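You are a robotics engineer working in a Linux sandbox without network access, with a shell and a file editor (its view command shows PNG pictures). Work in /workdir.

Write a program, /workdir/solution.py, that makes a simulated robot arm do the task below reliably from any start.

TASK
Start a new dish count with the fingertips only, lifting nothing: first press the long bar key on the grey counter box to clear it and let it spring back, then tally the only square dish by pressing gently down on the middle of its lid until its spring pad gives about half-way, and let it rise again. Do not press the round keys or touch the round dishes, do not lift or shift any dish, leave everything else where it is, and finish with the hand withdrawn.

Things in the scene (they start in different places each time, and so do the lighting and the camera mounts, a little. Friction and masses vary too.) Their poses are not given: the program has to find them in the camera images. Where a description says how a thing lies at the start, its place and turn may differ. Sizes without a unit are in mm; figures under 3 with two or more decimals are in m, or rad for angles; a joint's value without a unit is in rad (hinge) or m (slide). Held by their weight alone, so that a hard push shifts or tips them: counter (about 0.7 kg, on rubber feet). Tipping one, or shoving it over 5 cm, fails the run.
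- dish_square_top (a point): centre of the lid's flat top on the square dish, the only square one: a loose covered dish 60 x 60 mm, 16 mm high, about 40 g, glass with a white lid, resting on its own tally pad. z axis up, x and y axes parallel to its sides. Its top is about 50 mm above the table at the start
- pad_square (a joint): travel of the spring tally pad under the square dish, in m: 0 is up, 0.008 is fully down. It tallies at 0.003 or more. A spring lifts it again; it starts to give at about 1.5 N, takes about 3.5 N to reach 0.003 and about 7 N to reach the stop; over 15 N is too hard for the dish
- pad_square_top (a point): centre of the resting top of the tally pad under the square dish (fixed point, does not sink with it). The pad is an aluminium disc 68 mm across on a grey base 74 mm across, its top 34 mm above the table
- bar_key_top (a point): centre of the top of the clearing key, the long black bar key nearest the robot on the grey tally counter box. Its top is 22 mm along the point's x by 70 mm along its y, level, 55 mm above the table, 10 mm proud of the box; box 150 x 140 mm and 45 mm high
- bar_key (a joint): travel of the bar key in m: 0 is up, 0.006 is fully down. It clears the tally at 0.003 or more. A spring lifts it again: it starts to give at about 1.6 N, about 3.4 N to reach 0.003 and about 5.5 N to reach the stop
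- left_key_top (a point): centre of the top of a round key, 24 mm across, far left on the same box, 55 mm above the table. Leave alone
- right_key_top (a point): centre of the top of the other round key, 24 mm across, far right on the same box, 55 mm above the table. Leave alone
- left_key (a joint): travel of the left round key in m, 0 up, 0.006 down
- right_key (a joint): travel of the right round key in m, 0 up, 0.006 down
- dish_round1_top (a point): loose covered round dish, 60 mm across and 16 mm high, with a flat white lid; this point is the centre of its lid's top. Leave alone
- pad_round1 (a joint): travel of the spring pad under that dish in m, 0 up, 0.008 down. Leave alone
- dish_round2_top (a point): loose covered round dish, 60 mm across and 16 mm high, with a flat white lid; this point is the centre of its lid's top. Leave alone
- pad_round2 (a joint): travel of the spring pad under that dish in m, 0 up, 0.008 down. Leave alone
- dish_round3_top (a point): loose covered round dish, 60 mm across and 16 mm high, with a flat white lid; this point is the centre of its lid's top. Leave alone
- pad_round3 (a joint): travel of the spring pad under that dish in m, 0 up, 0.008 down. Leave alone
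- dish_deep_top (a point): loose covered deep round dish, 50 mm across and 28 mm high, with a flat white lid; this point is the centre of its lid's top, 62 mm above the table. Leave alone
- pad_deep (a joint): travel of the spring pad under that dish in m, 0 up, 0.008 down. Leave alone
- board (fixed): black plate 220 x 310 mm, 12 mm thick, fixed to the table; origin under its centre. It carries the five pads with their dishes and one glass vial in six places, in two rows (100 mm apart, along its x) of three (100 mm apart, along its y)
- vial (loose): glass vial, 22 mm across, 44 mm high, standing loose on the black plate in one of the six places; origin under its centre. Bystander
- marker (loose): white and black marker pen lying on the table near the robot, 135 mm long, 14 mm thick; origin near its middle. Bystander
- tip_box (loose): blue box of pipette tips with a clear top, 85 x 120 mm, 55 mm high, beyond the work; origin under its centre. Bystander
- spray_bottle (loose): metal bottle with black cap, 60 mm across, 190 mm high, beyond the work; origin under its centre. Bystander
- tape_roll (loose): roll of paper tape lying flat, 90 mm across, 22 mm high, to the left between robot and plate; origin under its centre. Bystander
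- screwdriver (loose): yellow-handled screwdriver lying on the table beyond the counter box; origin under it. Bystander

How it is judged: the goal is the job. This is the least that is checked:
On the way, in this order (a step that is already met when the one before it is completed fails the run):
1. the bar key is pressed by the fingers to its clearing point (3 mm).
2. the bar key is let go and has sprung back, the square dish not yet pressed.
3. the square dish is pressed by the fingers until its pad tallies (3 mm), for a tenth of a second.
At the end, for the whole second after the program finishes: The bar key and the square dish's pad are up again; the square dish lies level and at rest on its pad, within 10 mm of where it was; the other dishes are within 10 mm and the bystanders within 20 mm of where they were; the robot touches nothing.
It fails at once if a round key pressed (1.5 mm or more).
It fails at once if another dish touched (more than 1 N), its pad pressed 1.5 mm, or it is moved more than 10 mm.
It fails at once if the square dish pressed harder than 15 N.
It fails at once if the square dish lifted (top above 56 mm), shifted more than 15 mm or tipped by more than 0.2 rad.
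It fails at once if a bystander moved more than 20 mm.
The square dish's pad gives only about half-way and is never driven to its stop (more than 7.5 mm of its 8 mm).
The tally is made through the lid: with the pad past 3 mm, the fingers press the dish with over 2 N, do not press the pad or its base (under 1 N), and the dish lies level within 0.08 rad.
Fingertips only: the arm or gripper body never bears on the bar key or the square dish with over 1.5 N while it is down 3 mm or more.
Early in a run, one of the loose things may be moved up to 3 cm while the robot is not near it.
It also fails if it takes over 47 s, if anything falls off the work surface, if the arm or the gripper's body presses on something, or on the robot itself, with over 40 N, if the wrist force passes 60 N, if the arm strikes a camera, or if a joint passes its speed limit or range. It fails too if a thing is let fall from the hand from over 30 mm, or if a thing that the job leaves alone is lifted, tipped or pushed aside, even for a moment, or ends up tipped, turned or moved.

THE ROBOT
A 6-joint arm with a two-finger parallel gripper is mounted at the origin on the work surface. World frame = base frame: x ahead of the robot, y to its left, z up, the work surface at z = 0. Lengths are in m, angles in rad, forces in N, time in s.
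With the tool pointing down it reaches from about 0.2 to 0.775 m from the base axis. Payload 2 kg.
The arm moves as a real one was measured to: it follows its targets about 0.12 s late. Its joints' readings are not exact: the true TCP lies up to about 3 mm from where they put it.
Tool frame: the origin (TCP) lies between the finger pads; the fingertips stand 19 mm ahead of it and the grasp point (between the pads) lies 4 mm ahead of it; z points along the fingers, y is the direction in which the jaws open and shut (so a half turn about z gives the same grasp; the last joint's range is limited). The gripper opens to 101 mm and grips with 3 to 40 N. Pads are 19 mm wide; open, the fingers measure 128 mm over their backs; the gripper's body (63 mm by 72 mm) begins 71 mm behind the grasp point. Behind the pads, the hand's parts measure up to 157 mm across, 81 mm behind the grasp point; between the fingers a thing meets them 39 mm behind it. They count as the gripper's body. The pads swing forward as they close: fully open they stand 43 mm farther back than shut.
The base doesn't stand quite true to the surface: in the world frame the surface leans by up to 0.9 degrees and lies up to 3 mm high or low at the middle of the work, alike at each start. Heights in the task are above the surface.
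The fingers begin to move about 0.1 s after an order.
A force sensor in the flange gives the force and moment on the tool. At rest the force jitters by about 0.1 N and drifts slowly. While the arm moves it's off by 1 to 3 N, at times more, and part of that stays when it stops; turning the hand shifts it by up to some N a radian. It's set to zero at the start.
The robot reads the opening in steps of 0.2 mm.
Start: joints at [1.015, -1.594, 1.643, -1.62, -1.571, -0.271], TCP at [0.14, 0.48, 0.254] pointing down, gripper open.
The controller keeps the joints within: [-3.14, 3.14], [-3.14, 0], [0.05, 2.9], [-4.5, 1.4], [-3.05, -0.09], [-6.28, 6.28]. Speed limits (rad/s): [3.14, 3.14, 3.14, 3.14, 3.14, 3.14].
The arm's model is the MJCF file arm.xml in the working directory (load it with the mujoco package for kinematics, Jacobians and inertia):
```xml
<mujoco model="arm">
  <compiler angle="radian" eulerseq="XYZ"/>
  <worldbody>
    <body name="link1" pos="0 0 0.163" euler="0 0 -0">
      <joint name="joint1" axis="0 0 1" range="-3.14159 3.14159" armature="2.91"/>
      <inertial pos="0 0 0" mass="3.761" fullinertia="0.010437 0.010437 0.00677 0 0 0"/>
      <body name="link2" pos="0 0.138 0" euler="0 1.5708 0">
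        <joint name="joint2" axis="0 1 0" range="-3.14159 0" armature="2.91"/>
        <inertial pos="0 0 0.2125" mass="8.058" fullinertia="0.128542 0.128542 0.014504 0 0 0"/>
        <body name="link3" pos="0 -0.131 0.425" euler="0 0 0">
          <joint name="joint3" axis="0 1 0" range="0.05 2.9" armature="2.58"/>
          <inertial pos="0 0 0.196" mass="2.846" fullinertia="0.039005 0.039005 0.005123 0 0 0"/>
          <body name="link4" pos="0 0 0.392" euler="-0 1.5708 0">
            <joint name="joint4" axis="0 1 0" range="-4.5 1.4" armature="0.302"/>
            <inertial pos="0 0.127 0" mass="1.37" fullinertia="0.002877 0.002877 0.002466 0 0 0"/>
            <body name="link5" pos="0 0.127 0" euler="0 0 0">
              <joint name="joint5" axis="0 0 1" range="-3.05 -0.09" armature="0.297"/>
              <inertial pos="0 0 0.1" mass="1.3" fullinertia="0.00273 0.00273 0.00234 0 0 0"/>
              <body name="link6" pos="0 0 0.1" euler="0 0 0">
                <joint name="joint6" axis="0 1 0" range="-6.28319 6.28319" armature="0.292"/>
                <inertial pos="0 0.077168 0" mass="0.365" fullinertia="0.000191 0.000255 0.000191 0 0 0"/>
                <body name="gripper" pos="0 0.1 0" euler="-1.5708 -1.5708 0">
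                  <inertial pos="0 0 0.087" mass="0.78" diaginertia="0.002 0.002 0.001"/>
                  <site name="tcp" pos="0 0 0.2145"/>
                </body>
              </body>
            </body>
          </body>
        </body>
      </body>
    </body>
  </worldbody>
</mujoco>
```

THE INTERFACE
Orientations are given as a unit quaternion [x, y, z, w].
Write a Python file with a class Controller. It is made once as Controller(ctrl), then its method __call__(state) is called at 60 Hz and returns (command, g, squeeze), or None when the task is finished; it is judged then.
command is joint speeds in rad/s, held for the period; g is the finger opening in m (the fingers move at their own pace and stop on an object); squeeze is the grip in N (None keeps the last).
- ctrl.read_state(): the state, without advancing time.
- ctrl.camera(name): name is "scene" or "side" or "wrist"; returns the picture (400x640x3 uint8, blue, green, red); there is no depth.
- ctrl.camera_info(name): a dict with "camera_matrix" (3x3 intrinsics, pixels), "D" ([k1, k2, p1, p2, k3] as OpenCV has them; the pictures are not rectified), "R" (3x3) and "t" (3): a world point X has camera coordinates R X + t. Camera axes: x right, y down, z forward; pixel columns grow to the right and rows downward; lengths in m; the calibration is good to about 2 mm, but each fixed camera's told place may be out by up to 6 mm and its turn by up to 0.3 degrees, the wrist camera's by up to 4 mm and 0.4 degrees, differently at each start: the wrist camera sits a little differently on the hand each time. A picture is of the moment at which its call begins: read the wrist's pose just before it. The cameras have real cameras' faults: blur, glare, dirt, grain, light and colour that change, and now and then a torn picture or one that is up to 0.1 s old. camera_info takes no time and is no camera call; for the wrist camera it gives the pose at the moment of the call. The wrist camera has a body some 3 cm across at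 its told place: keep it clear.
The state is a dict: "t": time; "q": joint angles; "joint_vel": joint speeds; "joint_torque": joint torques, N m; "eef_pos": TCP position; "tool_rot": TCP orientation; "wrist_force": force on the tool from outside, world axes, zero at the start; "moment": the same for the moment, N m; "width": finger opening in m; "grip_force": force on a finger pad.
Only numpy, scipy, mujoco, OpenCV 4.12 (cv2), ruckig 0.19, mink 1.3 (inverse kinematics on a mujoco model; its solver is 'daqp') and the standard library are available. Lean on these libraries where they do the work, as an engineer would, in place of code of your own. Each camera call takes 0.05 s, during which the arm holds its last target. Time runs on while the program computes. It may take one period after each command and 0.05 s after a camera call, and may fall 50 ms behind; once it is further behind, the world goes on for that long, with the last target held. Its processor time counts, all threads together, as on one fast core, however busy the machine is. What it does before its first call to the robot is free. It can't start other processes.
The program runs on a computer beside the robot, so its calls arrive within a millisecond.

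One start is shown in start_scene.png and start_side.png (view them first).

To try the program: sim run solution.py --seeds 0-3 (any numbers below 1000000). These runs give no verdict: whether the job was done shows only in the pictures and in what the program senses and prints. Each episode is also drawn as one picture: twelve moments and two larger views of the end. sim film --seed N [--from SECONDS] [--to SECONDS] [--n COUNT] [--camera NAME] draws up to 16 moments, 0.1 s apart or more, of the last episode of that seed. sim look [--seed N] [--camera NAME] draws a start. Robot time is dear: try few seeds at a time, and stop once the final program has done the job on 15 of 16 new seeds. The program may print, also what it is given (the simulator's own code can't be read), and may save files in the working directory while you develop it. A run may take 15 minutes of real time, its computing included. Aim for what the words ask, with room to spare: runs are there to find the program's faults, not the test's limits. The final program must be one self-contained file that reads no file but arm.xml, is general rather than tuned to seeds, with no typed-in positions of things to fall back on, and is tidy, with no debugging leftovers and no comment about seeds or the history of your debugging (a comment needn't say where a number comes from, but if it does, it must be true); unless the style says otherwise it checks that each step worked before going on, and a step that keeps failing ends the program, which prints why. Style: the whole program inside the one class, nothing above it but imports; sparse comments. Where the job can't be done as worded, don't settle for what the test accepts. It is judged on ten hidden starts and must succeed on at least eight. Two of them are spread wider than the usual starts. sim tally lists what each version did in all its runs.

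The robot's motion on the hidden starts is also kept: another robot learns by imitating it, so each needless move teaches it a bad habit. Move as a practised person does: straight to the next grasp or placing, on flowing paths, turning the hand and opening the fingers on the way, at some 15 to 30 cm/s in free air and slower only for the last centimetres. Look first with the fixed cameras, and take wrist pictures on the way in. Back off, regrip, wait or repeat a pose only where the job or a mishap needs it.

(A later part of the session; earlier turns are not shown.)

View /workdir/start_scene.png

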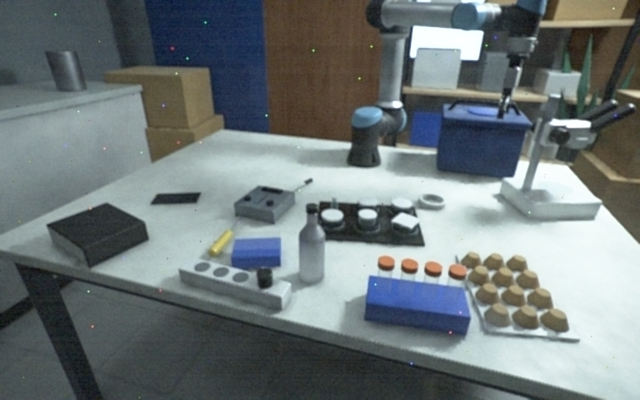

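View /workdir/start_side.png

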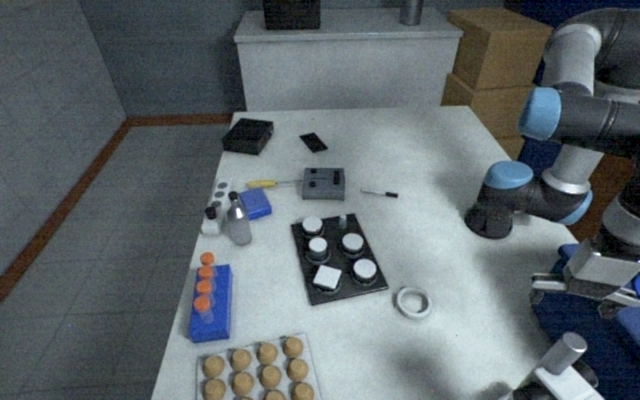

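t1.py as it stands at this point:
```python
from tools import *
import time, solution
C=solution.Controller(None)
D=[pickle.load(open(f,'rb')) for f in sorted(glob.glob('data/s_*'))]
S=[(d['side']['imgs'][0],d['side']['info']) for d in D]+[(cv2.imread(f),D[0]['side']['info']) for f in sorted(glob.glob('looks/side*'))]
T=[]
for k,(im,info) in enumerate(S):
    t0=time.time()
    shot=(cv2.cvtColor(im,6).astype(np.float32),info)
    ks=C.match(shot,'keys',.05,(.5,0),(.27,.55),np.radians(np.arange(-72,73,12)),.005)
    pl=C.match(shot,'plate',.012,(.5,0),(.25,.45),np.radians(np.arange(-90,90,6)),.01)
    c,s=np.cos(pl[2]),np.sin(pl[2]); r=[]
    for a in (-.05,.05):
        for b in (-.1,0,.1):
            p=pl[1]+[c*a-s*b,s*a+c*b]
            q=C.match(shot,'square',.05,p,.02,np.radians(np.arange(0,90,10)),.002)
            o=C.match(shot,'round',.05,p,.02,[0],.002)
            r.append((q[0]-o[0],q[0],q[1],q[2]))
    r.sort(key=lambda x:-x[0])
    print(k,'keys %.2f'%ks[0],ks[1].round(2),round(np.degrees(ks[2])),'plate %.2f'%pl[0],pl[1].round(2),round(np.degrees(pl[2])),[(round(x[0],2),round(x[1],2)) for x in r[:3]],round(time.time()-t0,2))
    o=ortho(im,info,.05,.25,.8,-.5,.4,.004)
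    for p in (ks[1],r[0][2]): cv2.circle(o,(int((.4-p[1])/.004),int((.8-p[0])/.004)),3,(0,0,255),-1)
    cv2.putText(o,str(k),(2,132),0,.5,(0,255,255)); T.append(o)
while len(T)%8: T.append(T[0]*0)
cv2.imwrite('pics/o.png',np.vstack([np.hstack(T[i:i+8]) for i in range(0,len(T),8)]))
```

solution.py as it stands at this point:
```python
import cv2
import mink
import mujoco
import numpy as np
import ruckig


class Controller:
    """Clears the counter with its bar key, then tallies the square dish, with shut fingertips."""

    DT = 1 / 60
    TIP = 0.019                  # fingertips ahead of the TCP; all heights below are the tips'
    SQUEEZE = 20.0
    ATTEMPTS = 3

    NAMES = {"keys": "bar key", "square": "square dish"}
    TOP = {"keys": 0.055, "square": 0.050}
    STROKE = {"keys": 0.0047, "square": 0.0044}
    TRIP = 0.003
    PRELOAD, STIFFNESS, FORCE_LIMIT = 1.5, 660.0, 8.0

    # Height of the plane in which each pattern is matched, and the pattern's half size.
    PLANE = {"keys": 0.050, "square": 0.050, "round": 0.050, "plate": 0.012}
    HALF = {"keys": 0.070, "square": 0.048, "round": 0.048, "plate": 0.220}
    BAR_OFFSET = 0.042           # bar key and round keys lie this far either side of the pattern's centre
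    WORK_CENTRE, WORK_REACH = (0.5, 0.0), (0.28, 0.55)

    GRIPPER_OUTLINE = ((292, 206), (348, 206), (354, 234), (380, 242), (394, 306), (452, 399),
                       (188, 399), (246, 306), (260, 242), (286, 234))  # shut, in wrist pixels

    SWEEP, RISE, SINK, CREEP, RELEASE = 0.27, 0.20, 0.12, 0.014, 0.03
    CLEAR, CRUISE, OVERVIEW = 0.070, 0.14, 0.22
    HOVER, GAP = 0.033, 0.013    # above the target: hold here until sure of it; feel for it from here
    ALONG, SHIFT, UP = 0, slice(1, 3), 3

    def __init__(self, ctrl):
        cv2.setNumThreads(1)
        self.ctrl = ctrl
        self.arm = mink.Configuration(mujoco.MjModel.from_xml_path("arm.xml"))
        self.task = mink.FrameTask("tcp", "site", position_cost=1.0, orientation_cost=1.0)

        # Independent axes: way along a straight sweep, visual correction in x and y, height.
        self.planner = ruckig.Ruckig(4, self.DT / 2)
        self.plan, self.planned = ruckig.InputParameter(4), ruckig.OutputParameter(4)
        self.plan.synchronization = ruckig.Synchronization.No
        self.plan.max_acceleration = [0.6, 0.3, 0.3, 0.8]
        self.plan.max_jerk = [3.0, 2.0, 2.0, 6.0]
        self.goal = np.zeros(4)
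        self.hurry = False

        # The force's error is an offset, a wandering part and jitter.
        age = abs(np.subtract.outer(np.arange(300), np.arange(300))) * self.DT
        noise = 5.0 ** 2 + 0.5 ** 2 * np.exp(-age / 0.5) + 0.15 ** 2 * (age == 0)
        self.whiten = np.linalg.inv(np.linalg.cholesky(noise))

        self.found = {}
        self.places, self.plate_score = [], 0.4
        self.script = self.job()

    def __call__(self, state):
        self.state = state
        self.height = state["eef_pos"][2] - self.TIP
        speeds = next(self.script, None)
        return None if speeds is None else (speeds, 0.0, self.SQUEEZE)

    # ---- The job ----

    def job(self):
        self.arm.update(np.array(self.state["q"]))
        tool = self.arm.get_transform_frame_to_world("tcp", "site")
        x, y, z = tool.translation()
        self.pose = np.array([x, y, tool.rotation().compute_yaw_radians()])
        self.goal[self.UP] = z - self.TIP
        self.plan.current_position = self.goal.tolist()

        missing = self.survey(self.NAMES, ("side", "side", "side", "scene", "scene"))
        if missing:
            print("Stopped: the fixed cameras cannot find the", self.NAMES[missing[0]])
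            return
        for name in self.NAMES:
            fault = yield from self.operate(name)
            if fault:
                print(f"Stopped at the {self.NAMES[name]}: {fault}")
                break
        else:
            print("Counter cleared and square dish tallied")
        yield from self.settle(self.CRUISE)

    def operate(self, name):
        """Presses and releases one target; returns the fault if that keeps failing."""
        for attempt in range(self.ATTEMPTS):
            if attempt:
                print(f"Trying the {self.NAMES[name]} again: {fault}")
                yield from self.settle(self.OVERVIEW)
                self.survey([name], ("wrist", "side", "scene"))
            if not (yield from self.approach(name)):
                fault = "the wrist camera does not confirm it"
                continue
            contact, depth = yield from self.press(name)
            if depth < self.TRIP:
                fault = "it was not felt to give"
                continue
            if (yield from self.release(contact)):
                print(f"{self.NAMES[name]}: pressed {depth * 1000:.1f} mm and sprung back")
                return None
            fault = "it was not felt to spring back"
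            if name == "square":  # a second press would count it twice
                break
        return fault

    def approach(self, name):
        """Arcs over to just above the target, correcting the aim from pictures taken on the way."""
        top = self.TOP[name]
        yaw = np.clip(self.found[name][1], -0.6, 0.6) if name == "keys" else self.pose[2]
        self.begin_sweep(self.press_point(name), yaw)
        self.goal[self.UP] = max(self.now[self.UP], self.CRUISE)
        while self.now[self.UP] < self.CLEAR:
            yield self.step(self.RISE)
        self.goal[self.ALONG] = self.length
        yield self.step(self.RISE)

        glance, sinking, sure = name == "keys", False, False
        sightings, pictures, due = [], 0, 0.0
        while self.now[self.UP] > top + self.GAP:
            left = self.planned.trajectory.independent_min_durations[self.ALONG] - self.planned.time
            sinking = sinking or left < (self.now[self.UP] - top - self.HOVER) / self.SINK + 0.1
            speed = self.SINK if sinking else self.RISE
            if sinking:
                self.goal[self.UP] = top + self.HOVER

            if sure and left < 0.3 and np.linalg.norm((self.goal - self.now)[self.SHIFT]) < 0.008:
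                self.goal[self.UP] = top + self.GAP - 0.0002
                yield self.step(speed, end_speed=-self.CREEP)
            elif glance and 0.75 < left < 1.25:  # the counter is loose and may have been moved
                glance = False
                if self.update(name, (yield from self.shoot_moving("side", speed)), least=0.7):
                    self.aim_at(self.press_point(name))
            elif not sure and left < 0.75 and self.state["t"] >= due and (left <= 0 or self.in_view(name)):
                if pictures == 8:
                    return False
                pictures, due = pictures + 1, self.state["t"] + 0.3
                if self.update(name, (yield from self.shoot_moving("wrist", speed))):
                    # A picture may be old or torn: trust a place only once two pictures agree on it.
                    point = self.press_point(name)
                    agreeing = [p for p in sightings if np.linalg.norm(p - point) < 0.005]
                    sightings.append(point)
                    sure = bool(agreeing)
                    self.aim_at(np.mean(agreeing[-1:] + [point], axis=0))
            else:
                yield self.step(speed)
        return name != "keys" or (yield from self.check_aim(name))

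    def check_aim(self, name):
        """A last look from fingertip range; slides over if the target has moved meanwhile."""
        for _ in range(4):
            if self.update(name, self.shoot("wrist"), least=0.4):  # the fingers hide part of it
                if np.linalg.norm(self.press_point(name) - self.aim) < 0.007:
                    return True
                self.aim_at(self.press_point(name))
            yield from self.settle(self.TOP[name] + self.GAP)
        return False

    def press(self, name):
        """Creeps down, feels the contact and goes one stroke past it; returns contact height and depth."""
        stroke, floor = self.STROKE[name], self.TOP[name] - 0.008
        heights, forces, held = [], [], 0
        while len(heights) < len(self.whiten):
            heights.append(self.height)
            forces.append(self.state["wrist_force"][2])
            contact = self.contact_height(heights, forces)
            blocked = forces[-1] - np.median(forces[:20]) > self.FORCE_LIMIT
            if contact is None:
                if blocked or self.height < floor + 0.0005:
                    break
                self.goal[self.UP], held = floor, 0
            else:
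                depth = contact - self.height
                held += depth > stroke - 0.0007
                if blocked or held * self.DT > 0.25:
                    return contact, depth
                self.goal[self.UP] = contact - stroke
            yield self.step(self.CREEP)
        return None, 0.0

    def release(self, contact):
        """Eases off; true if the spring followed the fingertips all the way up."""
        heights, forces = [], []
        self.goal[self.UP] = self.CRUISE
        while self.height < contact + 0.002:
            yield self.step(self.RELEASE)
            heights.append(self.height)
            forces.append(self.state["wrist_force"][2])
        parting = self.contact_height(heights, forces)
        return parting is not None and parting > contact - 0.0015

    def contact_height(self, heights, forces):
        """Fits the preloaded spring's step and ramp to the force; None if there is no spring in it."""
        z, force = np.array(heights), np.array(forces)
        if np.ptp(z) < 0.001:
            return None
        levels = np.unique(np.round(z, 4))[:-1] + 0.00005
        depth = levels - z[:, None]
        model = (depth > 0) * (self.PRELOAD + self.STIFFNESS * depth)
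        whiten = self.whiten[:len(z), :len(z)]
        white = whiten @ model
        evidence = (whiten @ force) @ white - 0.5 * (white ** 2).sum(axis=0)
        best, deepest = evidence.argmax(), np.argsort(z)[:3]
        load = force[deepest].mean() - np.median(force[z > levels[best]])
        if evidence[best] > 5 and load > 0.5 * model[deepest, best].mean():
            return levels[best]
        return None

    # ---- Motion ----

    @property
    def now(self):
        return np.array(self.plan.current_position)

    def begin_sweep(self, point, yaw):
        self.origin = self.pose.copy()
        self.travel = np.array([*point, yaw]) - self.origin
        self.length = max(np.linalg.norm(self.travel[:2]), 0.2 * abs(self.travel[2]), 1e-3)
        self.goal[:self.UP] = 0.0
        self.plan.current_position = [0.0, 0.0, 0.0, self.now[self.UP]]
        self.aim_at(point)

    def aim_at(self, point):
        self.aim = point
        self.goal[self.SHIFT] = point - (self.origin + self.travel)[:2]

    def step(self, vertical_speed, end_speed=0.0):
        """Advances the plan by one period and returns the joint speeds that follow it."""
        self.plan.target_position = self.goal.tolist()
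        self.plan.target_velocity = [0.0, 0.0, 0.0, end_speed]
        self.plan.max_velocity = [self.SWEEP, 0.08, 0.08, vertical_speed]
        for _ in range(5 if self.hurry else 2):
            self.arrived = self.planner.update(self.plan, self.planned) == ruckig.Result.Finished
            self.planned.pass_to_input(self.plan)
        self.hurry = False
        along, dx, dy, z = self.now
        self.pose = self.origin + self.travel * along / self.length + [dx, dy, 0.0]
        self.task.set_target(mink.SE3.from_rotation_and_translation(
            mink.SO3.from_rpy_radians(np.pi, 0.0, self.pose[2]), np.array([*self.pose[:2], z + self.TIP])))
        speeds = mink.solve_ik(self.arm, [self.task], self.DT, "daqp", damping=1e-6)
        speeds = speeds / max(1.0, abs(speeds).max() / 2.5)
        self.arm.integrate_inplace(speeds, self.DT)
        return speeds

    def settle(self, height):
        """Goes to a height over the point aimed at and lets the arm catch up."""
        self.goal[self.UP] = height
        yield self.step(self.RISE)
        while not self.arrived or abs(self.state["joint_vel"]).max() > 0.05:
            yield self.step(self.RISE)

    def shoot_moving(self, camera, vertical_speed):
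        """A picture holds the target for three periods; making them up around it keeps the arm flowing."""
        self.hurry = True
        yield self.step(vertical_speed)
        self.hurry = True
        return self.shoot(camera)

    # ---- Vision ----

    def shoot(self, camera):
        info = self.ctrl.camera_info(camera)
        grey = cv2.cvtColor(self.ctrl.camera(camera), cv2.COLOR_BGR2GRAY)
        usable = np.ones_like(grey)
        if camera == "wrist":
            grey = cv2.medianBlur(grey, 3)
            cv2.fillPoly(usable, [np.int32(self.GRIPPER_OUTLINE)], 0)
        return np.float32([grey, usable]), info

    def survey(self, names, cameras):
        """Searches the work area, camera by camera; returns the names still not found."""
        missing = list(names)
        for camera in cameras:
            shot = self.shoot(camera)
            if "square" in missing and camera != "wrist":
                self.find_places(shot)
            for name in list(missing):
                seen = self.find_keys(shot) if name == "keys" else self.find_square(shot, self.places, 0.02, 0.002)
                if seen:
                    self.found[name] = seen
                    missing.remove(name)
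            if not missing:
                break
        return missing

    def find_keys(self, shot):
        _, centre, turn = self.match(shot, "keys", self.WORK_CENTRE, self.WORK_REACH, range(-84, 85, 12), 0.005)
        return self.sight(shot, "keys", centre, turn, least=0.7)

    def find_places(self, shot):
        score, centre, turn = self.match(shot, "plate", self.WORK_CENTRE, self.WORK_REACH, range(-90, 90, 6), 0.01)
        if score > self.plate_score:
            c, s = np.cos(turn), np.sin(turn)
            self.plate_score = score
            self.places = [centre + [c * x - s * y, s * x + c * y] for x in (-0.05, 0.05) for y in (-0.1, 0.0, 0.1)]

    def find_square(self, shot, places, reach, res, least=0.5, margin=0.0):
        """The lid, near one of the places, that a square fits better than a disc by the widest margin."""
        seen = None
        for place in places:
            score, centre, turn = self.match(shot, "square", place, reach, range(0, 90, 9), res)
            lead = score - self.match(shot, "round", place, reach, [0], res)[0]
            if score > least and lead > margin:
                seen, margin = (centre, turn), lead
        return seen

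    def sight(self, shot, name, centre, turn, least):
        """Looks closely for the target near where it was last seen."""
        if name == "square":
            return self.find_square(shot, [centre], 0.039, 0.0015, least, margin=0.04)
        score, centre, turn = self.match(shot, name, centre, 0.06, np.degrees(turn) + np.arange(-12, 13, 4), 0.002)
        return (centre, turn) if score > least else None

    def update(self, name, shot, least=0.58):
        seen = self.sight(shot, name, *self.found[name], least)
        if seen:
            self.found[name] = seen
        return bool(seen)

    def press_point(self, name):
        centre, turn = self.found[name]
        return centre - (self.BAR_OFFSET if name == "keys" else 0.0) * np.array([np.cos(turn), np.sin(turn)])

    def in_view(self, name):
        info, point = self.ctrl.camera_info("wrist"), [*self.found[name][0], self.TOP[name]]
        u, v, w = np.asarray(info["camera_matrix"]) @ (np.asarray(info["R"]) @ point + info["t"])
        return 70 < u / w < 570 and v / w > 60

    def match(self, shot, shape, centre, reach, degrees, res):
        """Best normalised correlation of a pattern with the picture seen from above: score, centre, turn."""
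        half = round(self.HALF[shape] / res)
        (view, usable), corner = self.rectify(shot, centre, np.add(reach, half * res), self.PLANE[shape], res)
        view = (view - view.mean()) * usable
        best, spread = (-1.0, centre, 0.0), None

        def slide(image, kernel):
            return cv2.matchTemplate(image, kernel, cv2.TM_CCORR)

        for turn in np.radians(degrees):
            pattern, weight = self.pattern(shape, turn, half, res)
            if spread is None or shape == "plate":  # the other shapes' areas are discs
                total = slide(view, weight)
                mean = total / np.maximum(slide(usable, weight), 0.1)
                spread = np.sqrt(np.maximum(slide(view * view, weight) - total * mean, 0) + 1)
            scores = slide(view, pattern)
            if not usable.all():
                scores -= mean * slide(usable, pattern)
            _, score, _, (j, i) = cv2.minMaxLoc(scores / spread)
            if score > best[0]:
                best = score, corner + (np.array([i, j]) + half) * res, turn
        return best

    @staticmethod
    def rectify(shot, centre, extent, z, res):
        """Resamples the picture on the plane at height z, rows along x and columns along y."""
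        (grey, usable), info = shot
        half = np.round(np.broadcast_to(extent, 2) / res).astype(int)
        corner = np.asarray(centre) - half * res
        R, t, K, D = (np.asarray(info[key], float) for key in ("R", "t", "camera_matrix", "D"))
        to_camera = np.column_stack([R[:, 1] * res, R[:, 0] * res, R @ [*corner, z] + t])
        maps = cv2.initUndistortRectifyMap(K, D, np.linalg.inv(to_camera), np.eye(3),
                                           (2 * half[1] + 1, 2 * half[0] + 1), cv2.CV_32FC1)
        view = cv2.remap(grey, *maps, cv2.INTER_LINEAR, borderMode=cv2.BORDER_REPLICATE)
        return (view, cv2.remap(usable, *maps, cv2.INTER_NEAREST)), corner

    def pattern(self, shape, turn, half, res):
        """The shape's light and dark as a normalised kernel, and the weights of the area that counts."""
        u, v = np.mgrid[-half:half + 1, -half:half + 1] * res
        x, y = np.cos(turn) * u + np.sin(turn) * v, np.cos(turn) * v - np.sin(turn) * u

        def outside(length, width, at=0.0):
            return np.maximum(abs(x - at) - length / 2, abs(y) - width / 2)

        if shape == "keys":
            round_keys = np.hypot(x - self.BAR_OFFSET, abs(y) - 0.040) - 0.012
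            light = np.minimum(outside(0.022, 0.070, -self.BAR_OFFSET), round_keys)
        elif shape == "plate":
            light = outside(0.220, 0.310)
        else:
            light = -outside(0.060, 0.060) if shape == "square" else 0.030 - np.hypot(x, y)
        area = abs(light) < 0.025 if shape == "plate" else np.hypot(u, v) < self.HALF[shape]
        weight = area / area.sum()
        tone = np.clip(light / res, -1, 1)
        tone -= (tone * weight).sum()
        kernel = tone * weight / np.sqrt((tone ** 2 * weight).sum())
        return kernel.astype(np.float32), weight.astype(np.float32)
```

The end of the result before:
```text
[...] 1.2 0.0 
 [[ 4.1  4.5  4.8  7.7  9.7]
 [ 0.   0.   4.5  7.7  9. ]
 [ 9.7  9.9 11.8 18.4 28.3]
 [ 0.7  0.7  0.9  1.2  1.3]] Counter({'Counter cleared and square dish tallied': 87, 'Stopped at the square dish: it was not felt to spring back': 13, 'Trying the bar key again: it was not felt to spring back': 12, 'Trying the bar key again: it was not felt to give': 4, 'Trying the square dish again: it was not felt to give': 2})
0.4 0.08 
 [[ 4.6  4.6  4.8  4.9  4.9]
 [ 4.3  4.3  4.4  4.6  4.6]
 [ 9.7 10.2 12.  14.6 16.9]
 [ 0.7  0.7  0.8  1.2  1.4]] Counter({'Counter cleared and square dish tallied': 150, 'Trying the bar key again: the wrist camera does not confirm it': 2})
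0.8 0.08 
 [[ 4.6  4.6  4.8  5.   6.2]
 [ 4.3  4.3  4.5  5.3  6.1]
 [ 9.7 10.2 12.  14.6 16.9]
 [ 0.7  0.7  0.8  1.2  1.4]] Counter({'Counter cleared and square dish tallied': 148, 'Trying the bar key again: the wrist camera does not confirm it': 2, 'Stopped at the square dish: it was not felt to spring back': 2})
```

```bash
cd /workdir; python - <<'E'
s=open('solution.py').read()
def rep(a,b):
    global s
    assert s.count(a)==1,a
    s=s.replace(a,b)
rep('''    SWEEP, RISE, SINK, CREEP, RELEASE = 0.27, 0.20, 0.12, 0.014, 0.03
    CLEAR, CRUISE, OVERVIEW = 0.070, 0.14, 0.22
''','''    SWEEP, RISE, SINK, CREEP, RELEASE = 0.27, 0.20, 0.12, 0.014, 0.03  # speeds
    CLEAR, CRUISE, OVERVIEW = 0.070, 0.14, 0.22                        # heights
''')
rep("    TRIP = 0.003\n","    TRIP = 0.003                 # travel at which key and pad register\n")
rep("STIFFNESS, FORCE_LIMIT = 1.5, 660.0, 8.0\n","STIFFNESS, FORCE_LIMIT = 1.5, 660.0, 8.0  # the two springs are much alike\n")
rep("            left = self.planned","            # Time left until the sweep ends.\n            left = self.planned")
open('solution.py','w').write(s)
E
cat solution.py; awk 'length>120' solution.py; sim run solution.py --seeds 1000-1007
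```

```text
import cv2
import mink
import mujoco
import numpy as np
import ruckig


class Controller:
    """Clears the counter with its bar key, then tallies the square dish, with shut fingertips."""

    DT = 1 / 60
    TIP = 0.019                  # fingertips ahead of the TCP; all heights below are the tips'
    SQUEEZE = 20.0
    ATTEMPTS = 3

    NAMES = {"keys": "bar key", "square": "square dish"}
    TOP = {"keys": 0.055, "square": 0.050}
    STROKE = {"keys": 0.0047, "square": 0.0044}
    TRIP = 0.003                 # travel at which key and pad register
    PRELOAD, STIFFNESS, FORCE_LIMIT = 1.5, 660.0, 8.0  # the two springs are much alike

    # Height of the plane in which each pattern is matched, and the pattern's half size.
    PLANE = {"keys": 0.050, "square": 0.050, "round": 0.050, "plate": 0.012}
    HALF = {"keys": 0.070, "square": 0.048, "round": 0.048, "plate": 0.220}
    BAR_OFFSET = 0.042           # bar key and round keys lie this far either side of the pattern's centre
    WORK_CENTRE, WORK_REACH = (0.5, 0.0), (0.28, 0.55)

    GRIPPER_OUTLINE = ((292, 206), (348, 206), (354, 234), (380, 242), (394, 306), (452, 399),
                       (188, 399), (246, 306), (260, 242), (286, 234))  # shut, in wrist pixels

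    SWEEP, RISE, SINK, CREEP, RELEASE = 0.27, 0.20, 0.12, 0.014, 0.03  # speeds
    CLEAR, CRUISE, OVERVIEW = 0.070, 0.14, 0.22                        # heights
    HOVER, GAP = 0.033, 0.013    # above the target: hold here until sure of it; feel for it from here
    ALONG, SHIFT, UP = 0, slice(1, 3), 3

    def __init__(self, ctrl):
        cv2.setNumThreads(1)
        self.ctrl = ctrl
        self.arm = mink.Configuration(mujoco.MjModel.from_xml_path("arm.xml"))
        self.task = mink.FrameTask("tcp", "site", position_cost=1.0, orientation_cost=1.0)

        # Independent axes: way along a straight sweep, visual correction in x and y, height.
        self.planner = ruckig.Ruckig(4, self.DT / 2)
        self.plan, self.planned = ruckig.InputParameter(4), ruckig.OutputParameter(4)
        self.plan.synchronization = ruckig.Synchronization.No
        self.plan.max_acceleration = [0.6, 0.3, 0.3, 0.8]
        self.plan.max_jerk = [3.0, 2.0, 2.0, 6.0]
        self.goal = np.zeros(4)
        self.hurry = False

        # The force's error is an offset, a wandering part and jitter.
        age = abs(np.subtract.outer(np.arange(300), np.arange(300))) * self.DT
        noise = 5.0 ** 2 + 0.5 ** 2 * np.exp(-age / 0.5) + 0.15 ** 2 * (age == 0)
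        self.whiten = np.linalg.inv(np.linalg.cholesky(noise))

        self.found = {}
        self.places, self.plate_score = [], 0.4
        self.script = self.job()

    def __call__(self, state):
        self.state = state
        self.height = state["eef_pos"][2] - self.TIP
        speeds = next(self.script, None)
        return None if speeds is None else (speeds, 0.0, self.SQUEEZE)

    # ---- The job ----

    def job(self):
        self.arm.update(np.array(self.state["q"]))
        tool = self.arm.get_transform_frame_to_world("tcp", "site")
        x, y, z = tool.translation()
        self.pose = np.array([x, y, tool.rotation().compute_yaw_radians()])
        self.goal[self.UP] = z - self.TIP
        self.plan.current_position = self.goal.tolist()

        missing = self.survey(self.NAMES, ("side", "side", "side", "scene", "scene"))
        if missing:
            print("Stopped: the fixed cameras cannot find the", self.NAMES[missing[0]])
            return
        for name in self.NAMES:
            fault = yield from self.operate(name)
            if fault:
                print(f"Stopped at the {self.NAMES[name]}: {fault}")
                break
        else:
            print("Counter cleared and square dish tallied")
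        yield from self.settle(self.CRUISE)

    def operate(self, name):
        """Presses and releases one target; returns the fault if that keeps failing."""
        for attempt in range(self.ATTEMPTS):
            if attempt:
                print(f"Trying the {self.NAMES[name]} again: {fault}")
                yield from self.settle(self.OVERVIEW)
                self.survey([name], ("wrist", "side", "scene"))
            if not (yield from self.approach(name)):
                fault = "the wrist camera does not confirm it"
                continue
            contact, depth = yield from self.press(name)
            if depth < self.TRIP:
                fault = "it was not felt to give"
                continue
            if (yield from self.release(contact)):
                print(f"{self.NAMES[name]}: pressed {depth * 1000:.1f} mm and sprung back")
                return None
            fault = "it was not felt to spring back"
            if name == "square":  # a second press would count it twice
                break
        return fault

    def approach(self, name):
        """Arcs over to just above the target, correcting the aim from pictures taken on the way."""
        top = self.TOP[name]
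        yaw = np.clip(self.found[name][1], -0.6, 0.6) if name == "keys" else self.pose[2]
        self.begin_sweep(self.press_point(name), yaw)
        self.goal[self.UP] = max(self.now[self.UP], self.CRUISE)
        while self.now[self.UP] < self.CLEAR:
            yield self.step(self.RISE)
        self.goal[self.ALONG] = self.length
        yield self.step(self.RISE)

        glance, sinking, sure = name == "keys", False, False
        sightings, pictures, due = [], 0, 0.0
        while self.now[self.UP] > top + self.GAP:
            # Time left until the sweep ends.
            left = self.planned.trajectory.independent_min_durations[self.ALONG] - self.planned.time
            sinking = sinking or left < (self.now[self.UP] - top - self.HOVER) / self.SINK + 0.1
            speed = self.SINK if sinking else self.RISE
            if sinking:
                self.goal[self.UP] = top + self.HOVER

            if sure and left < 0.3 and np.linalg.norm((self.goal - self.now)[self.SHIFT]) < 0.008:
                self.goal[self.UP] = top + self.GAP - 0.0002
                yield self.step(speed, end_speed=-self.CREEP)
            elif glance and 0.75 < left < 1.25:  # the counter is loose and may have been moved
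                glance = False
                if self.update(name, (yield from self.shoot_moving("side", speed)), least=0.7):
                    self.aim_at(self.press_point(name))
            elif not sure and left < 0.75 and self.state["t"] >= due and (left <= 0 or self.in_view(name)):
                if pictures == 8:
                    return False
                pictures, due = pictures + 1, self.state["t"] + 0.3
                if self.update(name, (yield from self.shoot_moving("wrist", speed))):
                    # A picture may be old or torn: trust a place only once two pictures agree on it.
                    point = self.press_point(name)
                    agreeing = [p for p in sightings if np.linalg.norm(p - point) < 0.005]
                    sightings.append(point)
                    sure = bool(agreeing)
                    self.aim_at(np.mean(agreeing[-1:] + [point], axis=0))
            else:
                yield self.step(speed)
        return name != "keys" or (yield from self.check_aim(name))

    def check_aim(self, name):
        """A last look from fingertip range; slides over if the target has moved meanwhile."""
        for _ in range(4):
            if self.update(name, self.shoot("wrist"), least=0.4):  # the fingers hide part of it
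                if np.linalg.norm(self.press_point(name) - self.aim) < 0.007:
                    return True
                self.aim_at(self.press_point(name))
            yield from self.settle(self.TOP[name] + self.GAP)
        return False

    def press(self, name):
        """Creeps down, feels the contact and goes one stroke past it; returns contact height and depth."""
        stroke, floor = self.STROKE[name], self.TOP[name] - 0.008
        heights, forces, held = [], [], 0
        while len(heights) < len(self.whiten):
            heights.append(self.height)
            forces.append(self.state["wrist_force"][2])
            contact = self.contact_height(heights, forces)
            blocked = forces[-1] - np.median(forces[:20]) > self.FORCE_LIMIT
            if contact is None:
                if blocked or self.height < floor + 0.0005:
                    break
                self.goal[self.UP], held = floor, 0
            else:
                depth = contact - self.height
                held += depth > stroke - 0.0007
                if blocked or held * self.DT > 0.25:
                    return contact, depth
                self.goal[self.UP] = contact - stroke
            yield self.step(self.CREEP)
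        return None, 0.0

    def release(self, contact):
        """Eases off; true if the spring followed the fingertips all the way up."""
        heights, forces = [], []
        self.goal[self.UP] = self.CRUISE
        while self.height < contact + 0.002:
            yield self.step(self.RELEASE)
            heights.append(self.height)
            forces.append(self.state["wrist_force"][2])
        parting = self.contact_height(heights, forces)
        return parting is not None and parting > contact - 0.0015

    def contact_height(self, heights, forces):
        """Fits the preloaded spring's step and ramp to the force; None if there is no spring in it."""
        z, force = np.array(heights), np.array(forces)
        if np.ptp(z) < 0.001:
            return None
        levels = np.unique(np.round(z, 4))[:-1] + 0.00005
        depth = levels - z[:, None]
        model = (depth > 0) * (self.PRELOAD + self.STIFFNESS * depth)
        whiten = self.whiten[:len(z), :len(z)]
        white = whiten @ model
        evidence = (whiten @ force) @ white - 0.5 * (white ** 2).sum(axis=0)
        best, deepest = evidence.argmax(), np.argsort(z)[:3]
        load = force[deepest].mean() - np.median(force[z > levels[best]])
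        if evidence[best] > 5 and load > 0.5 * model[deepest, best].mean():
            return levels[best]
        return None

    # ---- Motion ----

    @property
    def now(self):
        return np.array(self.plan.current_position)

    def begin_sweep(self, point, yaw):
        self.origin = self.pose.copy()
        self.travel = np.array([*point, yaw]) - self.origin
        self.length = max(np.linalg.norm(self.travel[:2]), 0.2 * abs(self.travel[2]), 1e-3)
        self.goal[:self.UP] = 0.0
        self.plan.current_position = [0.0, 0.0, 0.0, self.now[self.UP]]
        self.aim_at(point)

    def aim_at(self, point):
        self.aim = point
        self.goal[self.SHIFT] = point - (self.origin + self.travel)[:2]

    def step(self, vertical_speed, end_speed=0.0):
        """Advances the plan by one period and returns the joint speeds that follow it."""
        self.plan.target_position = self.goal.tolist()
        self.plan.target_velocity = [0.0, 0.0, 0.0, end_speed]
        self.plan.max_velocity = [self.SWEEP, 0.08, 0.08, vertical_speed]
        for _ in range(5 if self.hurry else 2):
            self.arrived = self.planner.update(self.plan, self.planned) == ruckig.Result.Finished
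            self.planned.pass_to_input(self.plan)
        self.hurry = False
        along, dx, dy, z = self.now
        self.pose = self.origin + self.travel * along / self.length + [dx, dy, 0.0]
        self.task.set_target(mink.SE3.from_rotation_and_translation(
            mink.SO3.from_rpy_radians(np.pi, 0.0, self.pose[2]), np.array([*self.pose[:2], z + self.TIP])))
        speeds = mink.solve_ik(self.arm, [self.task], self.DT, "daqp", damping=1e-6)
        speeds = speeds / max(1.0, abs(speeds).max() / 2.5)
        self.arm.integrate_inplace(speeds, self.DT)
        return speeds

    def settle(self, height):
        """Goes to a height over the point aimed at and lets the arm catch up."""
        self.goal[self.UP] = height
        yield self.step(self.RISE)
        while not self.arrived or abs(self.state["joint_vel"]).max() > 0.05:
            yield self.step(self.RISE)

    def shoot_moving(self, camera, vertical_speed):
        """A picture holds the target for three periods; making them up around it keeps the arm flowing."""
        self.hurry = True
        yield self.step(vertical_speed)
        self.hurry = True
        return self.shoot(camera)

    # ---- Vision ----

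    def shoot(self, camera):
        info = self.ctrl.camera_info(camera)
        grey = cv2.cvtColor(self.ctrl.camera(camera), cv2.COLOR_BGR2GRAY)
        usable = np.ones_like(grey)
        if camera == "wrist":
            grey = cv2.medianBlur(grey, 3)
            cv2.fillPoly(usable, [np.int32(self.GRIPPER_OUTLINE)], 0)
        return np.float32([grey, usable]), info

    def survey(self, names, cameras):
        """Searches the work area, camera by camera; returns the names still not found."""
        missing = list(names)
        for camera in cameras:
            shot = self.shoot(camera)
            if "square" in missing and camera != "wrist":
                self.find_places(shot)
            for name in list(missing):
                seen = self.find_keys(shot) if name == "keys" else self.find_square(shot, self.places, 0.02, 0.002)
                if seen:
                    self.found[name] = seen
                    missing.remove(name)
            if not missing:
                break
        return missing

    def find_keys(self, shot):
        _, centre, turn = self.match(shot, "keys", self.WORK_CENTRE, self.WORK_REACH, range(-84, 85, 12), 0.005)
        return self.sight(shot, "keys", centre, turn, least=0.7)

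    def find_places(self, shot):
        score, centre, turn = self.match(shot, "plate", self.WORK_CENTRE, self.WORK_REACH, range(-90, 90, 6), 0.01)
        if score > self.plate_score:
            c, s = np.cos(turn), np.sin(turn)
            self.plate_score = score
            self.places = [centre + [c * x - s * y, s * x + c * y] for x in (-0.05, 0.05) for y in (-0.1, 0.0, 0.1)]

    def find_square(self, shot, places, reach, res, least=0.5, margin=0.0):
        """The lid, near one of the places, that a square fits better than a disc by the widest margin."""
        seen = None
        for place in places:
            score, centre, turn = self.match(shot, "square", place, reach, range(0, 90, 9), res)
            lead = score - self.match(shot, "round", place, reach, [0], res)[0]
            if score > least and lead > margin:
                seen, margin = (centre, turn), lead
        return seen

    def sight(self, shot, name, centre, turn, least):
        """Looks closely for the target near where it was last seen."""
        if name == "square":
            return self.find_square(shot, [centre], 0.039, 0.0015, least, margin=0.04)
        score, centre, turn = self.match(shot, name, centre, 0.06, np.degrees(turn) + np.arange(-12, 13, 4), 0.002)
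        return (centre, turn) if score > least else None

    def update(self, name, shot, least=0.58):
        seen = self.sight(shot, name, *self.found[name], least)
        if seen:
            self.found[name] = seen
        return bool(seen)

    def press_point(self, name):
        centre, turn = self.found[name]
        return centre - (self.BAR_OFFSET if name == "keys" else 0.0) * np.array([np.cos(turn), np.sin(turn)])

    def in_view(self, name):
        info, point = self.ctrl.camera_info("wrist"), [*self.found[name][0], self.TOP[name]]
        u, v, w = np.asarray(info["camera_matrix"]) @ (np.asarray(info["R"]) @ point + info["t"])
        return 70 < u / w < 570 and v / w > 60

    def match(self, shot, shape, centre, reach, degrees, res):
        """Best normalised correlation of a pattern with the picture seen from above: score, centre, turn."""
        half = round(self.HALF[shape] / res)
        (view, usable), corner = self.rectify(shot, centre, np.add(reach, half * res), self.PLANE[shape], res)
        view = (view - view.mean()) * usable
        best, spread = (-1.0, centre, 0.0), None

        def slide(image, kernel):
            return cv2.matchTemplate(image, kernel, cv2.TM_CCORR)

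        for turn in np.radians(degrees):
            pattern, weight = self.pattern(shape, turn, half, res)
            if spread is None or shape == "plate":  # the other shapes' areas are discs
                total = slide(view, weight)
                mean = total / np.maximum(slide(usable, weight), 0.1)
                spread = np.sqrt(np.maximum(slide(view * view, weight) - total * mean, 0) + 1)
            scores = slide(view, pattern)
            if not usable.all():
                scores -= mean * slide(usable, pattern)
            _, score, _, (j, i) = cv2.minMaxLoc(scores / spread)
            if score > best[0]:
                best = score, corner + (np.array([i, j]) + half) * res, turn
        return best

    @staticmethod
    def rectify(shot, centre, extent, z, res):
        """Resamples the picture on the plane at height z, rows along x and columns along y."""
        (grey, usable), info = shot
        half = np.round(np.broadcast_to(extent, 2) / res).astype(int)
        corner = np.asarray(centre) - half * res
        R, t, K, D = (np.asarray(info[key], float) for key in ("R", "t", "camera_matrix", "D"))
        to_camera = np.column_stack([R[:, 1] * res, R[:, 0] * res, R @ [*corner, z] + t])
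        maps = cv2.initUndistortRectifyMap(K, D, np.linalg.inv(to_camera), np.eye(3),
                                           (2 * half[1] + 1, 2 * half[0] + 1), cv2.CV_32FC1)
        view = cv2.remap(grey, *maps, cv2.INTER_LINEAR, borderMode=cv2.BORDER_REPLICATE)
        return (view, cv2.remap(usable, *maps, cv2.INTER_NEAREST)), corner

    def pattern(self, shape, turn, half, res):
        """The shape's light and dark as a normalised kernel, and the weights of the area that counts."""
        u, v = np.mgrid[-half:half + 1, -half:half + 1] * res
        x, y = np.cos(turn) * u + np.sin(turn) * v, np.cos(turn) * v - np.sin(turn) * u

        def outside(length, width, at=0.0):
            return np.maximum(abs(x - at) - length / 2, abs(y) - width / 2)

        if shape == "keys":
            round_keys = np.hypot(x - self.BAR_OFFSET, abs(y) - 0.040) - 0.012
            light = np.minimum(outside(0.022, 0.070, -self.BAR_OFFSET), round_keys)
        elif shape == "plate":
            light = outside(0.220, 0.310)
        else:
            light = -outside(0.060, 0.060) if shape == "square" else 0.030 - np.hypot(x, y)
        area = abs(light) < 0.025 if shape == "plate" else np.hypot(u, v) < self.HALF[shape]
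        weight = area / area.sum()
        tone = np.clip(light / res, -1, 1)
        tone -= (tone * weight).sum()
        kernel = tone * weight / np.sqrt((tone ** 2 * weight).sum())
        return kernel.astype(np.float32), weight.astype(np.float32)
seed 1000: ran (12.28 s)
  peaks (forces smoothed over 0.04 s; joint_speed as a share of its limit): {'wrist_N': 4.55, 'joint_speed': 0.25}
  printed:
    bar key: pressed 4.4 mm and sprung back
    square dish: pressed 4.1 mm and sprung back
    Counter cleared and square dish tallied
seed 1001: ran (11.67 s)
  peaks (forces smoothed over 0.04 s; joint_speed as a share of its limit): {'wrist_N': 4.87, 'joint_speed': 0.27}
  printed:
    bar key: pressed 4.5 mm and sprung back
    square dish: pressed 4.1 mm and sprung back
    Counter cleared and square dish tallied
seed 1002: ran (13.35 s)
  peaks (forces smoothed over 0.04 s; joint_speed as a share of its limit): {'wrist_N': 4.69, 'joint_speed': 0.33}
  printed:
    bar key: pressed 4.5 mm and sprung back
    square dish: pressed 4.0 mm and sprung back
    Counter cleared and square dish tallied
seed 1003: ran (12.02 s)
  peaks (forces smoothed over 0.04 s; joint_speed as a share of its limit): {'wrist_N': 4.71, 'joint_speed': 0.26}
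  printed:
    bar key: pressed 4.5 mm and sprung back
    square dish: pressed 4.1 mm and sprung back
    Counter cleared and square dish tallied
seed 1004: ran (12.03 s)
  peaks (forces smoothed over 0.04 s; joint_speed as a share of its limit): {'wrist_N': 4.73, 'joint_speed': 0.27}
  printed:
    bar key: pressed 4.5 mm and sprung back
    square dish: pressed 4.0 mm and sprung back
    Counter cleared and square dish tallied
seed 1005: ran (12.13 s)
  peaks (forces smoothed over 0.04 s; joint_speed as a share of its limit): {'wrist_N': 4.7, 'joint_speed': 0.31}
  printed:
    bar key: pressed 4.5 mm and sprung back
    square dish: pressed 4.1 mm and sprung back
    Counter cleared and square dish tallied
seed 1006: ran (11.45 s)
  peaks (forces smoothed over 0.04 s; joint_speed as a share of its limit): {'wrist_N': 4.73, 'joint_speed': 0.28}
  printed:
    bar key: pressed 4.6 mm and sprung back
    square dish: pressed 4.1 mm and sprung back
    Counter cleared and square dish tallied
seed 1007: ran (11.63 s)
  peaks (forces smoothed over 0.04 s; joint_speed as a share of its limit): {'wrist_N': 4.7, 'joint_speed': 0.23}
  printed:
    bar key: pressed 4.5 mm and sprung back
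    square dish: pressed 4.1 mm and sprung back
    Counter cleared and square dish tallied
seed 1000 drawn, picture: /workdir/pics/film_22_1000.png
seed 1001 drawn, picture: /workdir/pics/film_22_1001.png
seed 1002 drawn, picture: /workdir/pics/film_22_1002.png
seed 1003 drawn, picture: /workdir/pics/film_22_1003.png
seed 1004 drawn, picture: /workdir/pics/film_22_1004.png
seed 1005 drawn, picture: /workdir/pics/film_22_1005.png
seed 1006 drawn, picture: /workdir/pics/film_22_1006.png
seed 1007 drawn, picture: /workdir/pics/film_22_1007.png
8 run
```

```bash
cd /workdir; sim run solution.py --seeds 1008-1015 | grep -v -e printed -e drawn; python -c "
import cv2,glob,numpy as np
T=[]
for s in range(1000,1016):
    im=cv2.imread(sorted(glob.glob('pics/film_*_%d.png'%s))[-1]); t=cv2.resize(im[675:,:600],(440,330)); cv2.putText(t,str(s),(5,320),0,.7,(0,0,255),2); T.append(t)
cv2.imwrite('pics/o.png',np.vstack([np.hstack(T[i:i+4]) for i in range(0,16,4)]))"; sim tally
```

View /workdir/pics/o.png

View /workdir/pics/film_22_1002.png

```text
seed 1008: ran (11.94 s, 0.06 s of it while the program computed)
  peaks (forces smoothed over 0.04 s; joint_speed as a share of its limit): {'wrist_N': 4.69, 'joint_speed': 0.27}
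    bar key: pressed 4.5 mm and sprung back
    square dish: pressed 4.0 mm and sprung back
    Counter cleared and square dish tallied
seed 1009: ran (13.07 s)
  peaks (forces smoothed over 0.04 s; joint_speed as a share of its limit): {'wrist_N': 4.74, 'joint_speed': 0.35}
    bar key: pressed 4.5 mm and sprung back
    square dish: pressed 4.1 mm and sprung back
    Counter cleared and square dish tallied
seed 1010: ran (14.0 s)
  peaks (forces smoothed over 0.04 s; joint_speed as a share of its limit): {'wrist_N': 4.58, 'joint_speed': 0.29}
    bar key: pressed 4.4 mm and sprung back
    square dish: pressed 4.0 mm and sprung back
    Counter cleared and square dish tallied
seed 1011: ran (11.98 s)
  peaks (forces smoothed over 0.04 s; joint_speed as a share of its limit): {'wrist_N': 4.58, 'joint_speed': 0.26}
    bar key: pressed 4.5 mm and sprung back
    square dish: pressed 4.0 mm and sprung back
    Counter cleared and square dish tallied
seed 1012: ran (13.83 s)
  peaks (forces smoothed over 0.04 s; joint_speed as a share of its limit): {'wrist_N': 4.64, 'joint_speed': 0.26}
    bar key: pressed 4.4 mm and sprung back
    square dish: pressed 4.0 mm and sprung back
    Counter cleared and square dish tallied
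seed 1013: ran (13.17 s)
  peaks (forces smoothed over 0.04 s; joint_speed as a share of its limit): {'wrist_N': 4.8, 'joint_speed': 0.28}
    bar key: pressed 4.4 mm and sprung back
    square dish: pressed 4.0 mm and sprung back
    Counter cleared and square dish tallied
seed 1014: ran (12.58 s)
  peaks (forces smoothed over 0.04 s; joint_speed as a share of its limit): {'wrist_N': 4.71, 'joint_speed': 0.27}
    bar key: pressed 4.5 mm and sprung back
    square dish: pressed 4.0 mm and sprung back
    Counter cleared and square dish tallied
seed 1015: ran (12.72 s)
  peaks (forces smoothed over 0.04 s; joint_speed as a share of its limit): {'wrist_N': 4.68, 'joint_speed': 0.29}
    bar key: pressed 4.5 mm and sprung back
    square dish: pressed 4.1 mm and sprung back
    Counter cleared and square dish tallied
8 run
version 1, probe0.py: 4 runs, on seeds 0-3; peak wrist force 0 N, highest fall 0 mm, largest shift of a thing to be left alone 0 mm
version 2, exp1.py: 2 runs, on seeds 0-1; peak wrist force 14 N, highest fall 0 mm, largest shift of a thing to be left alone 0 mm
version 3, dev.py: 4 runs, on seeds 2-5; peak wrist force 5 N, highest fall 0 mm, largest shift of a thing to be left alone 0 mm
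version 4, dev.py: 4 runs, on seeds 5-8; peak wrist force 5 N, highest fall 0 mm, largest shift of a thing to be left alone 0 mm
version 5, solution.py as it stands: 16 runs, on seeds 1000-1015; peak wrist force 5 N, highest fall 0 mm, largest shift of a thing to be left alone 0 mm
```

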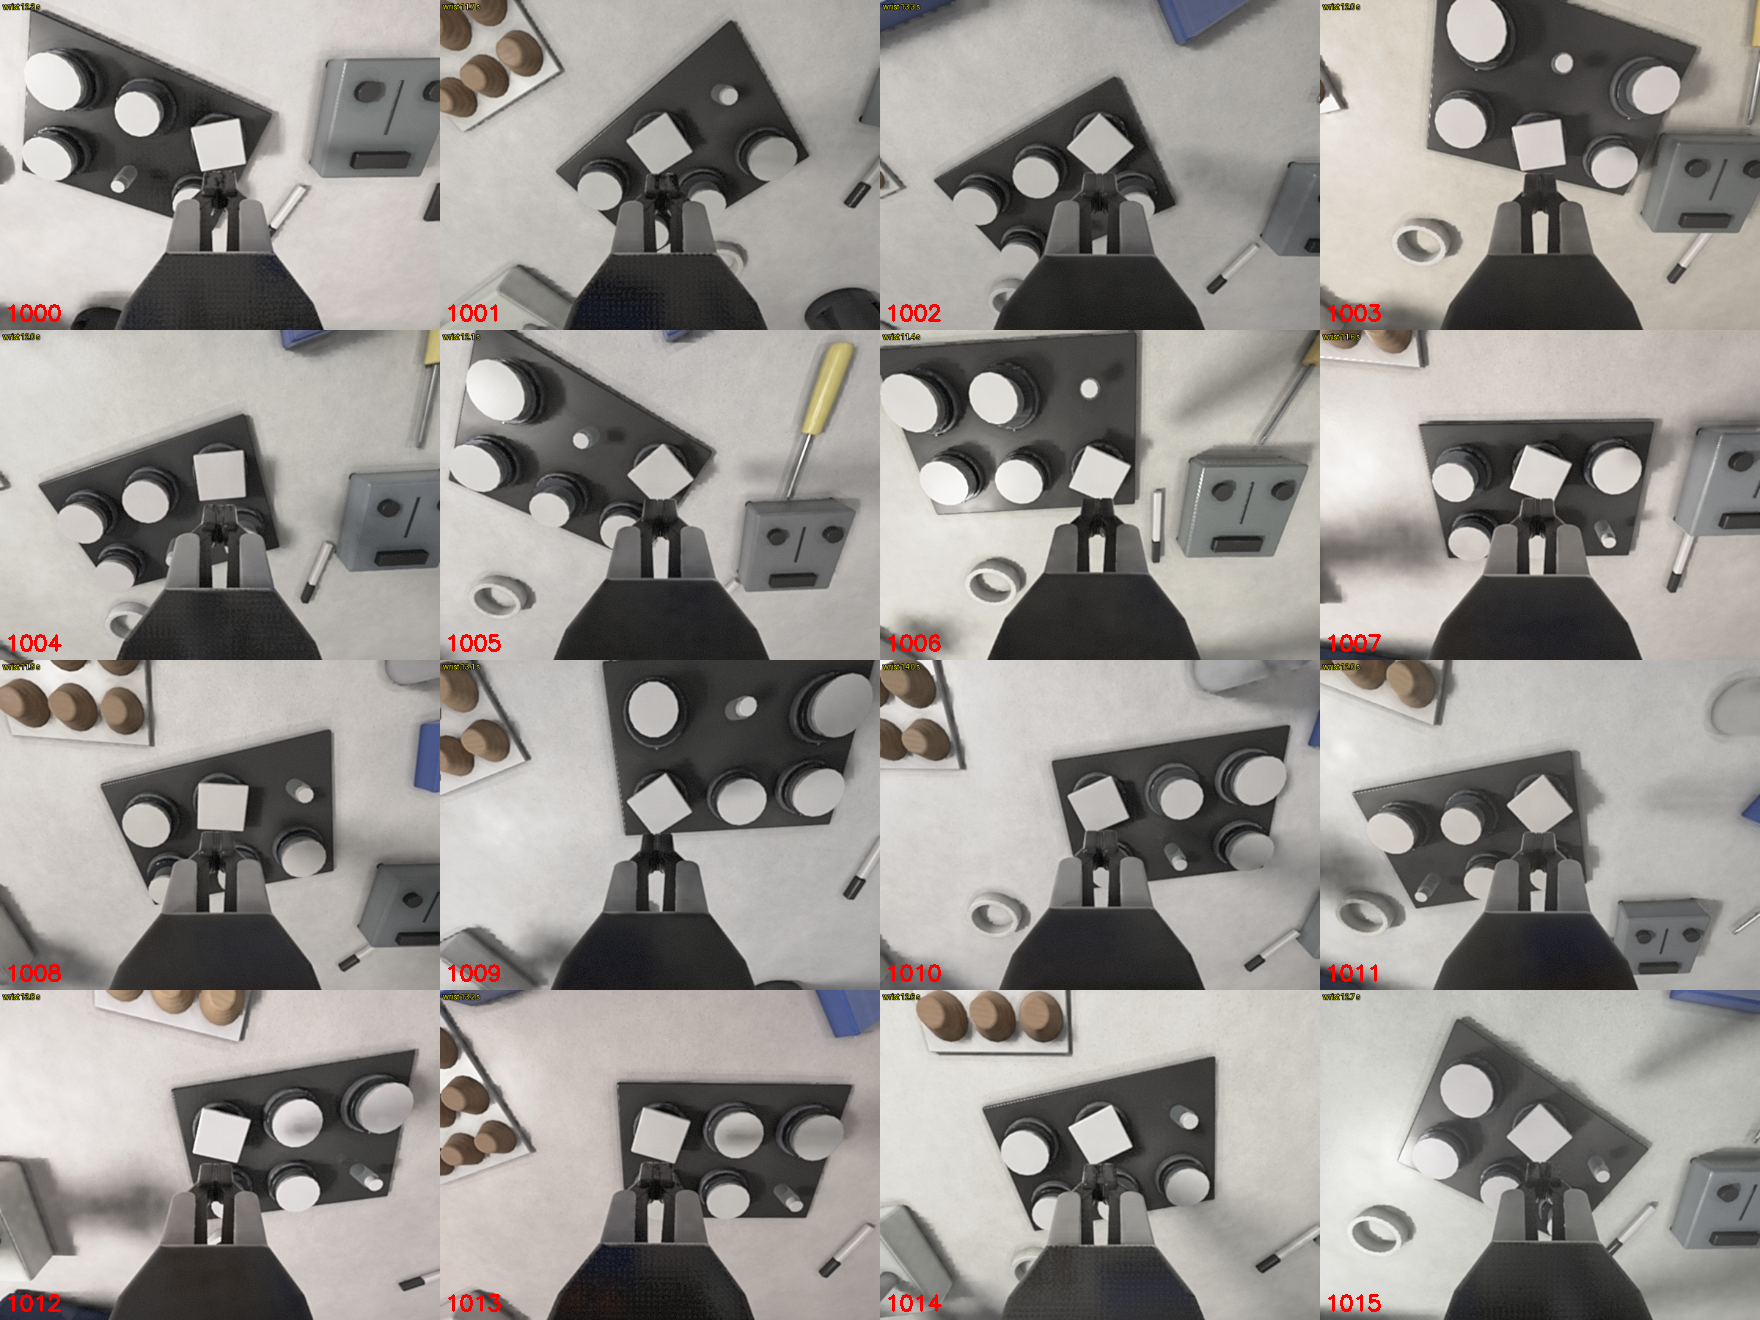

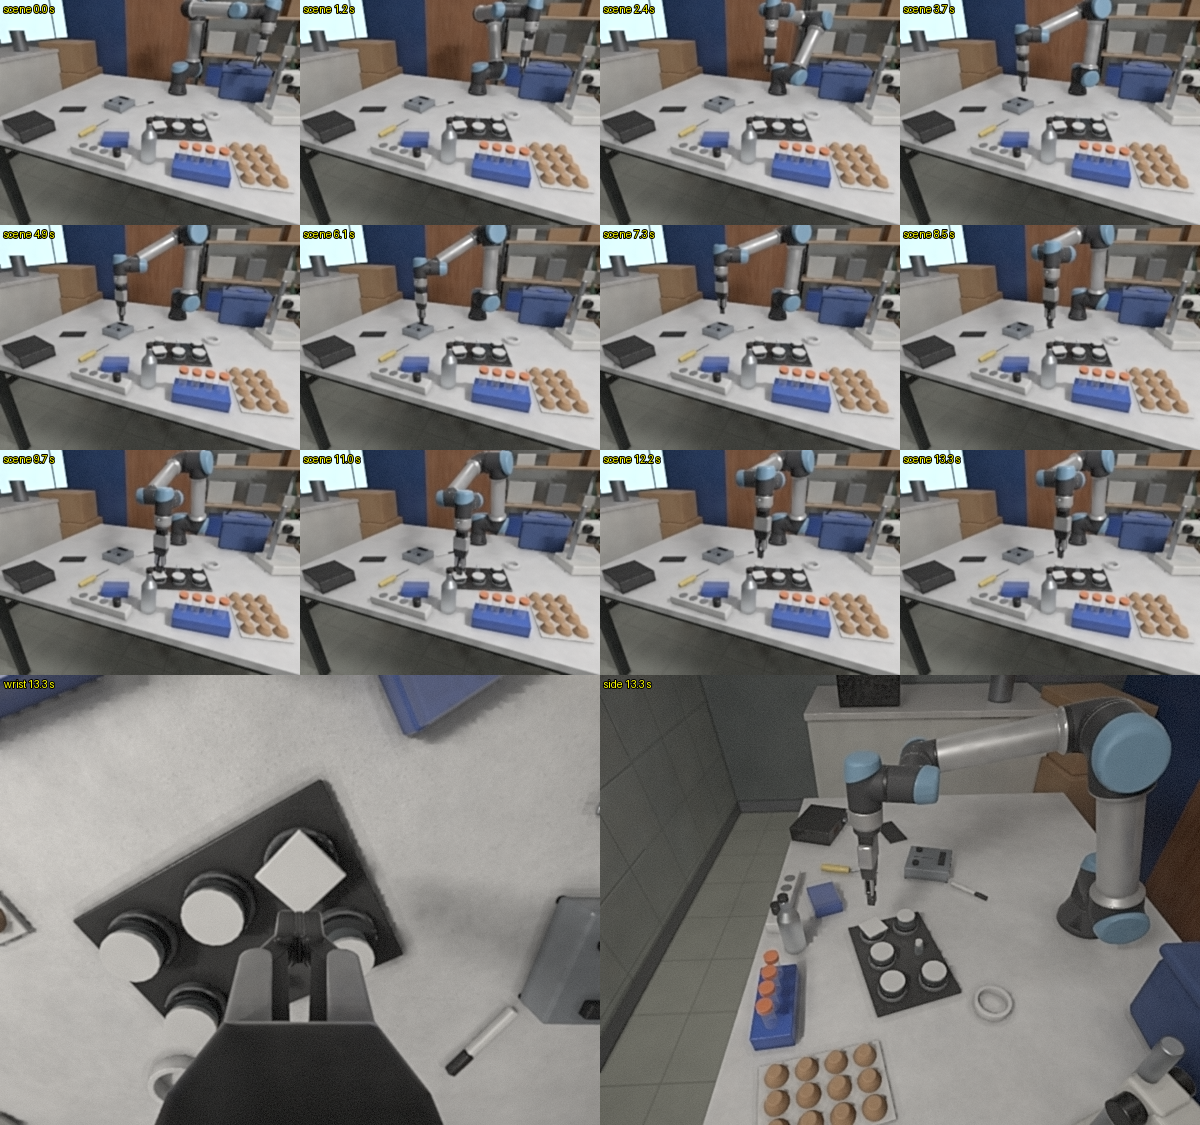

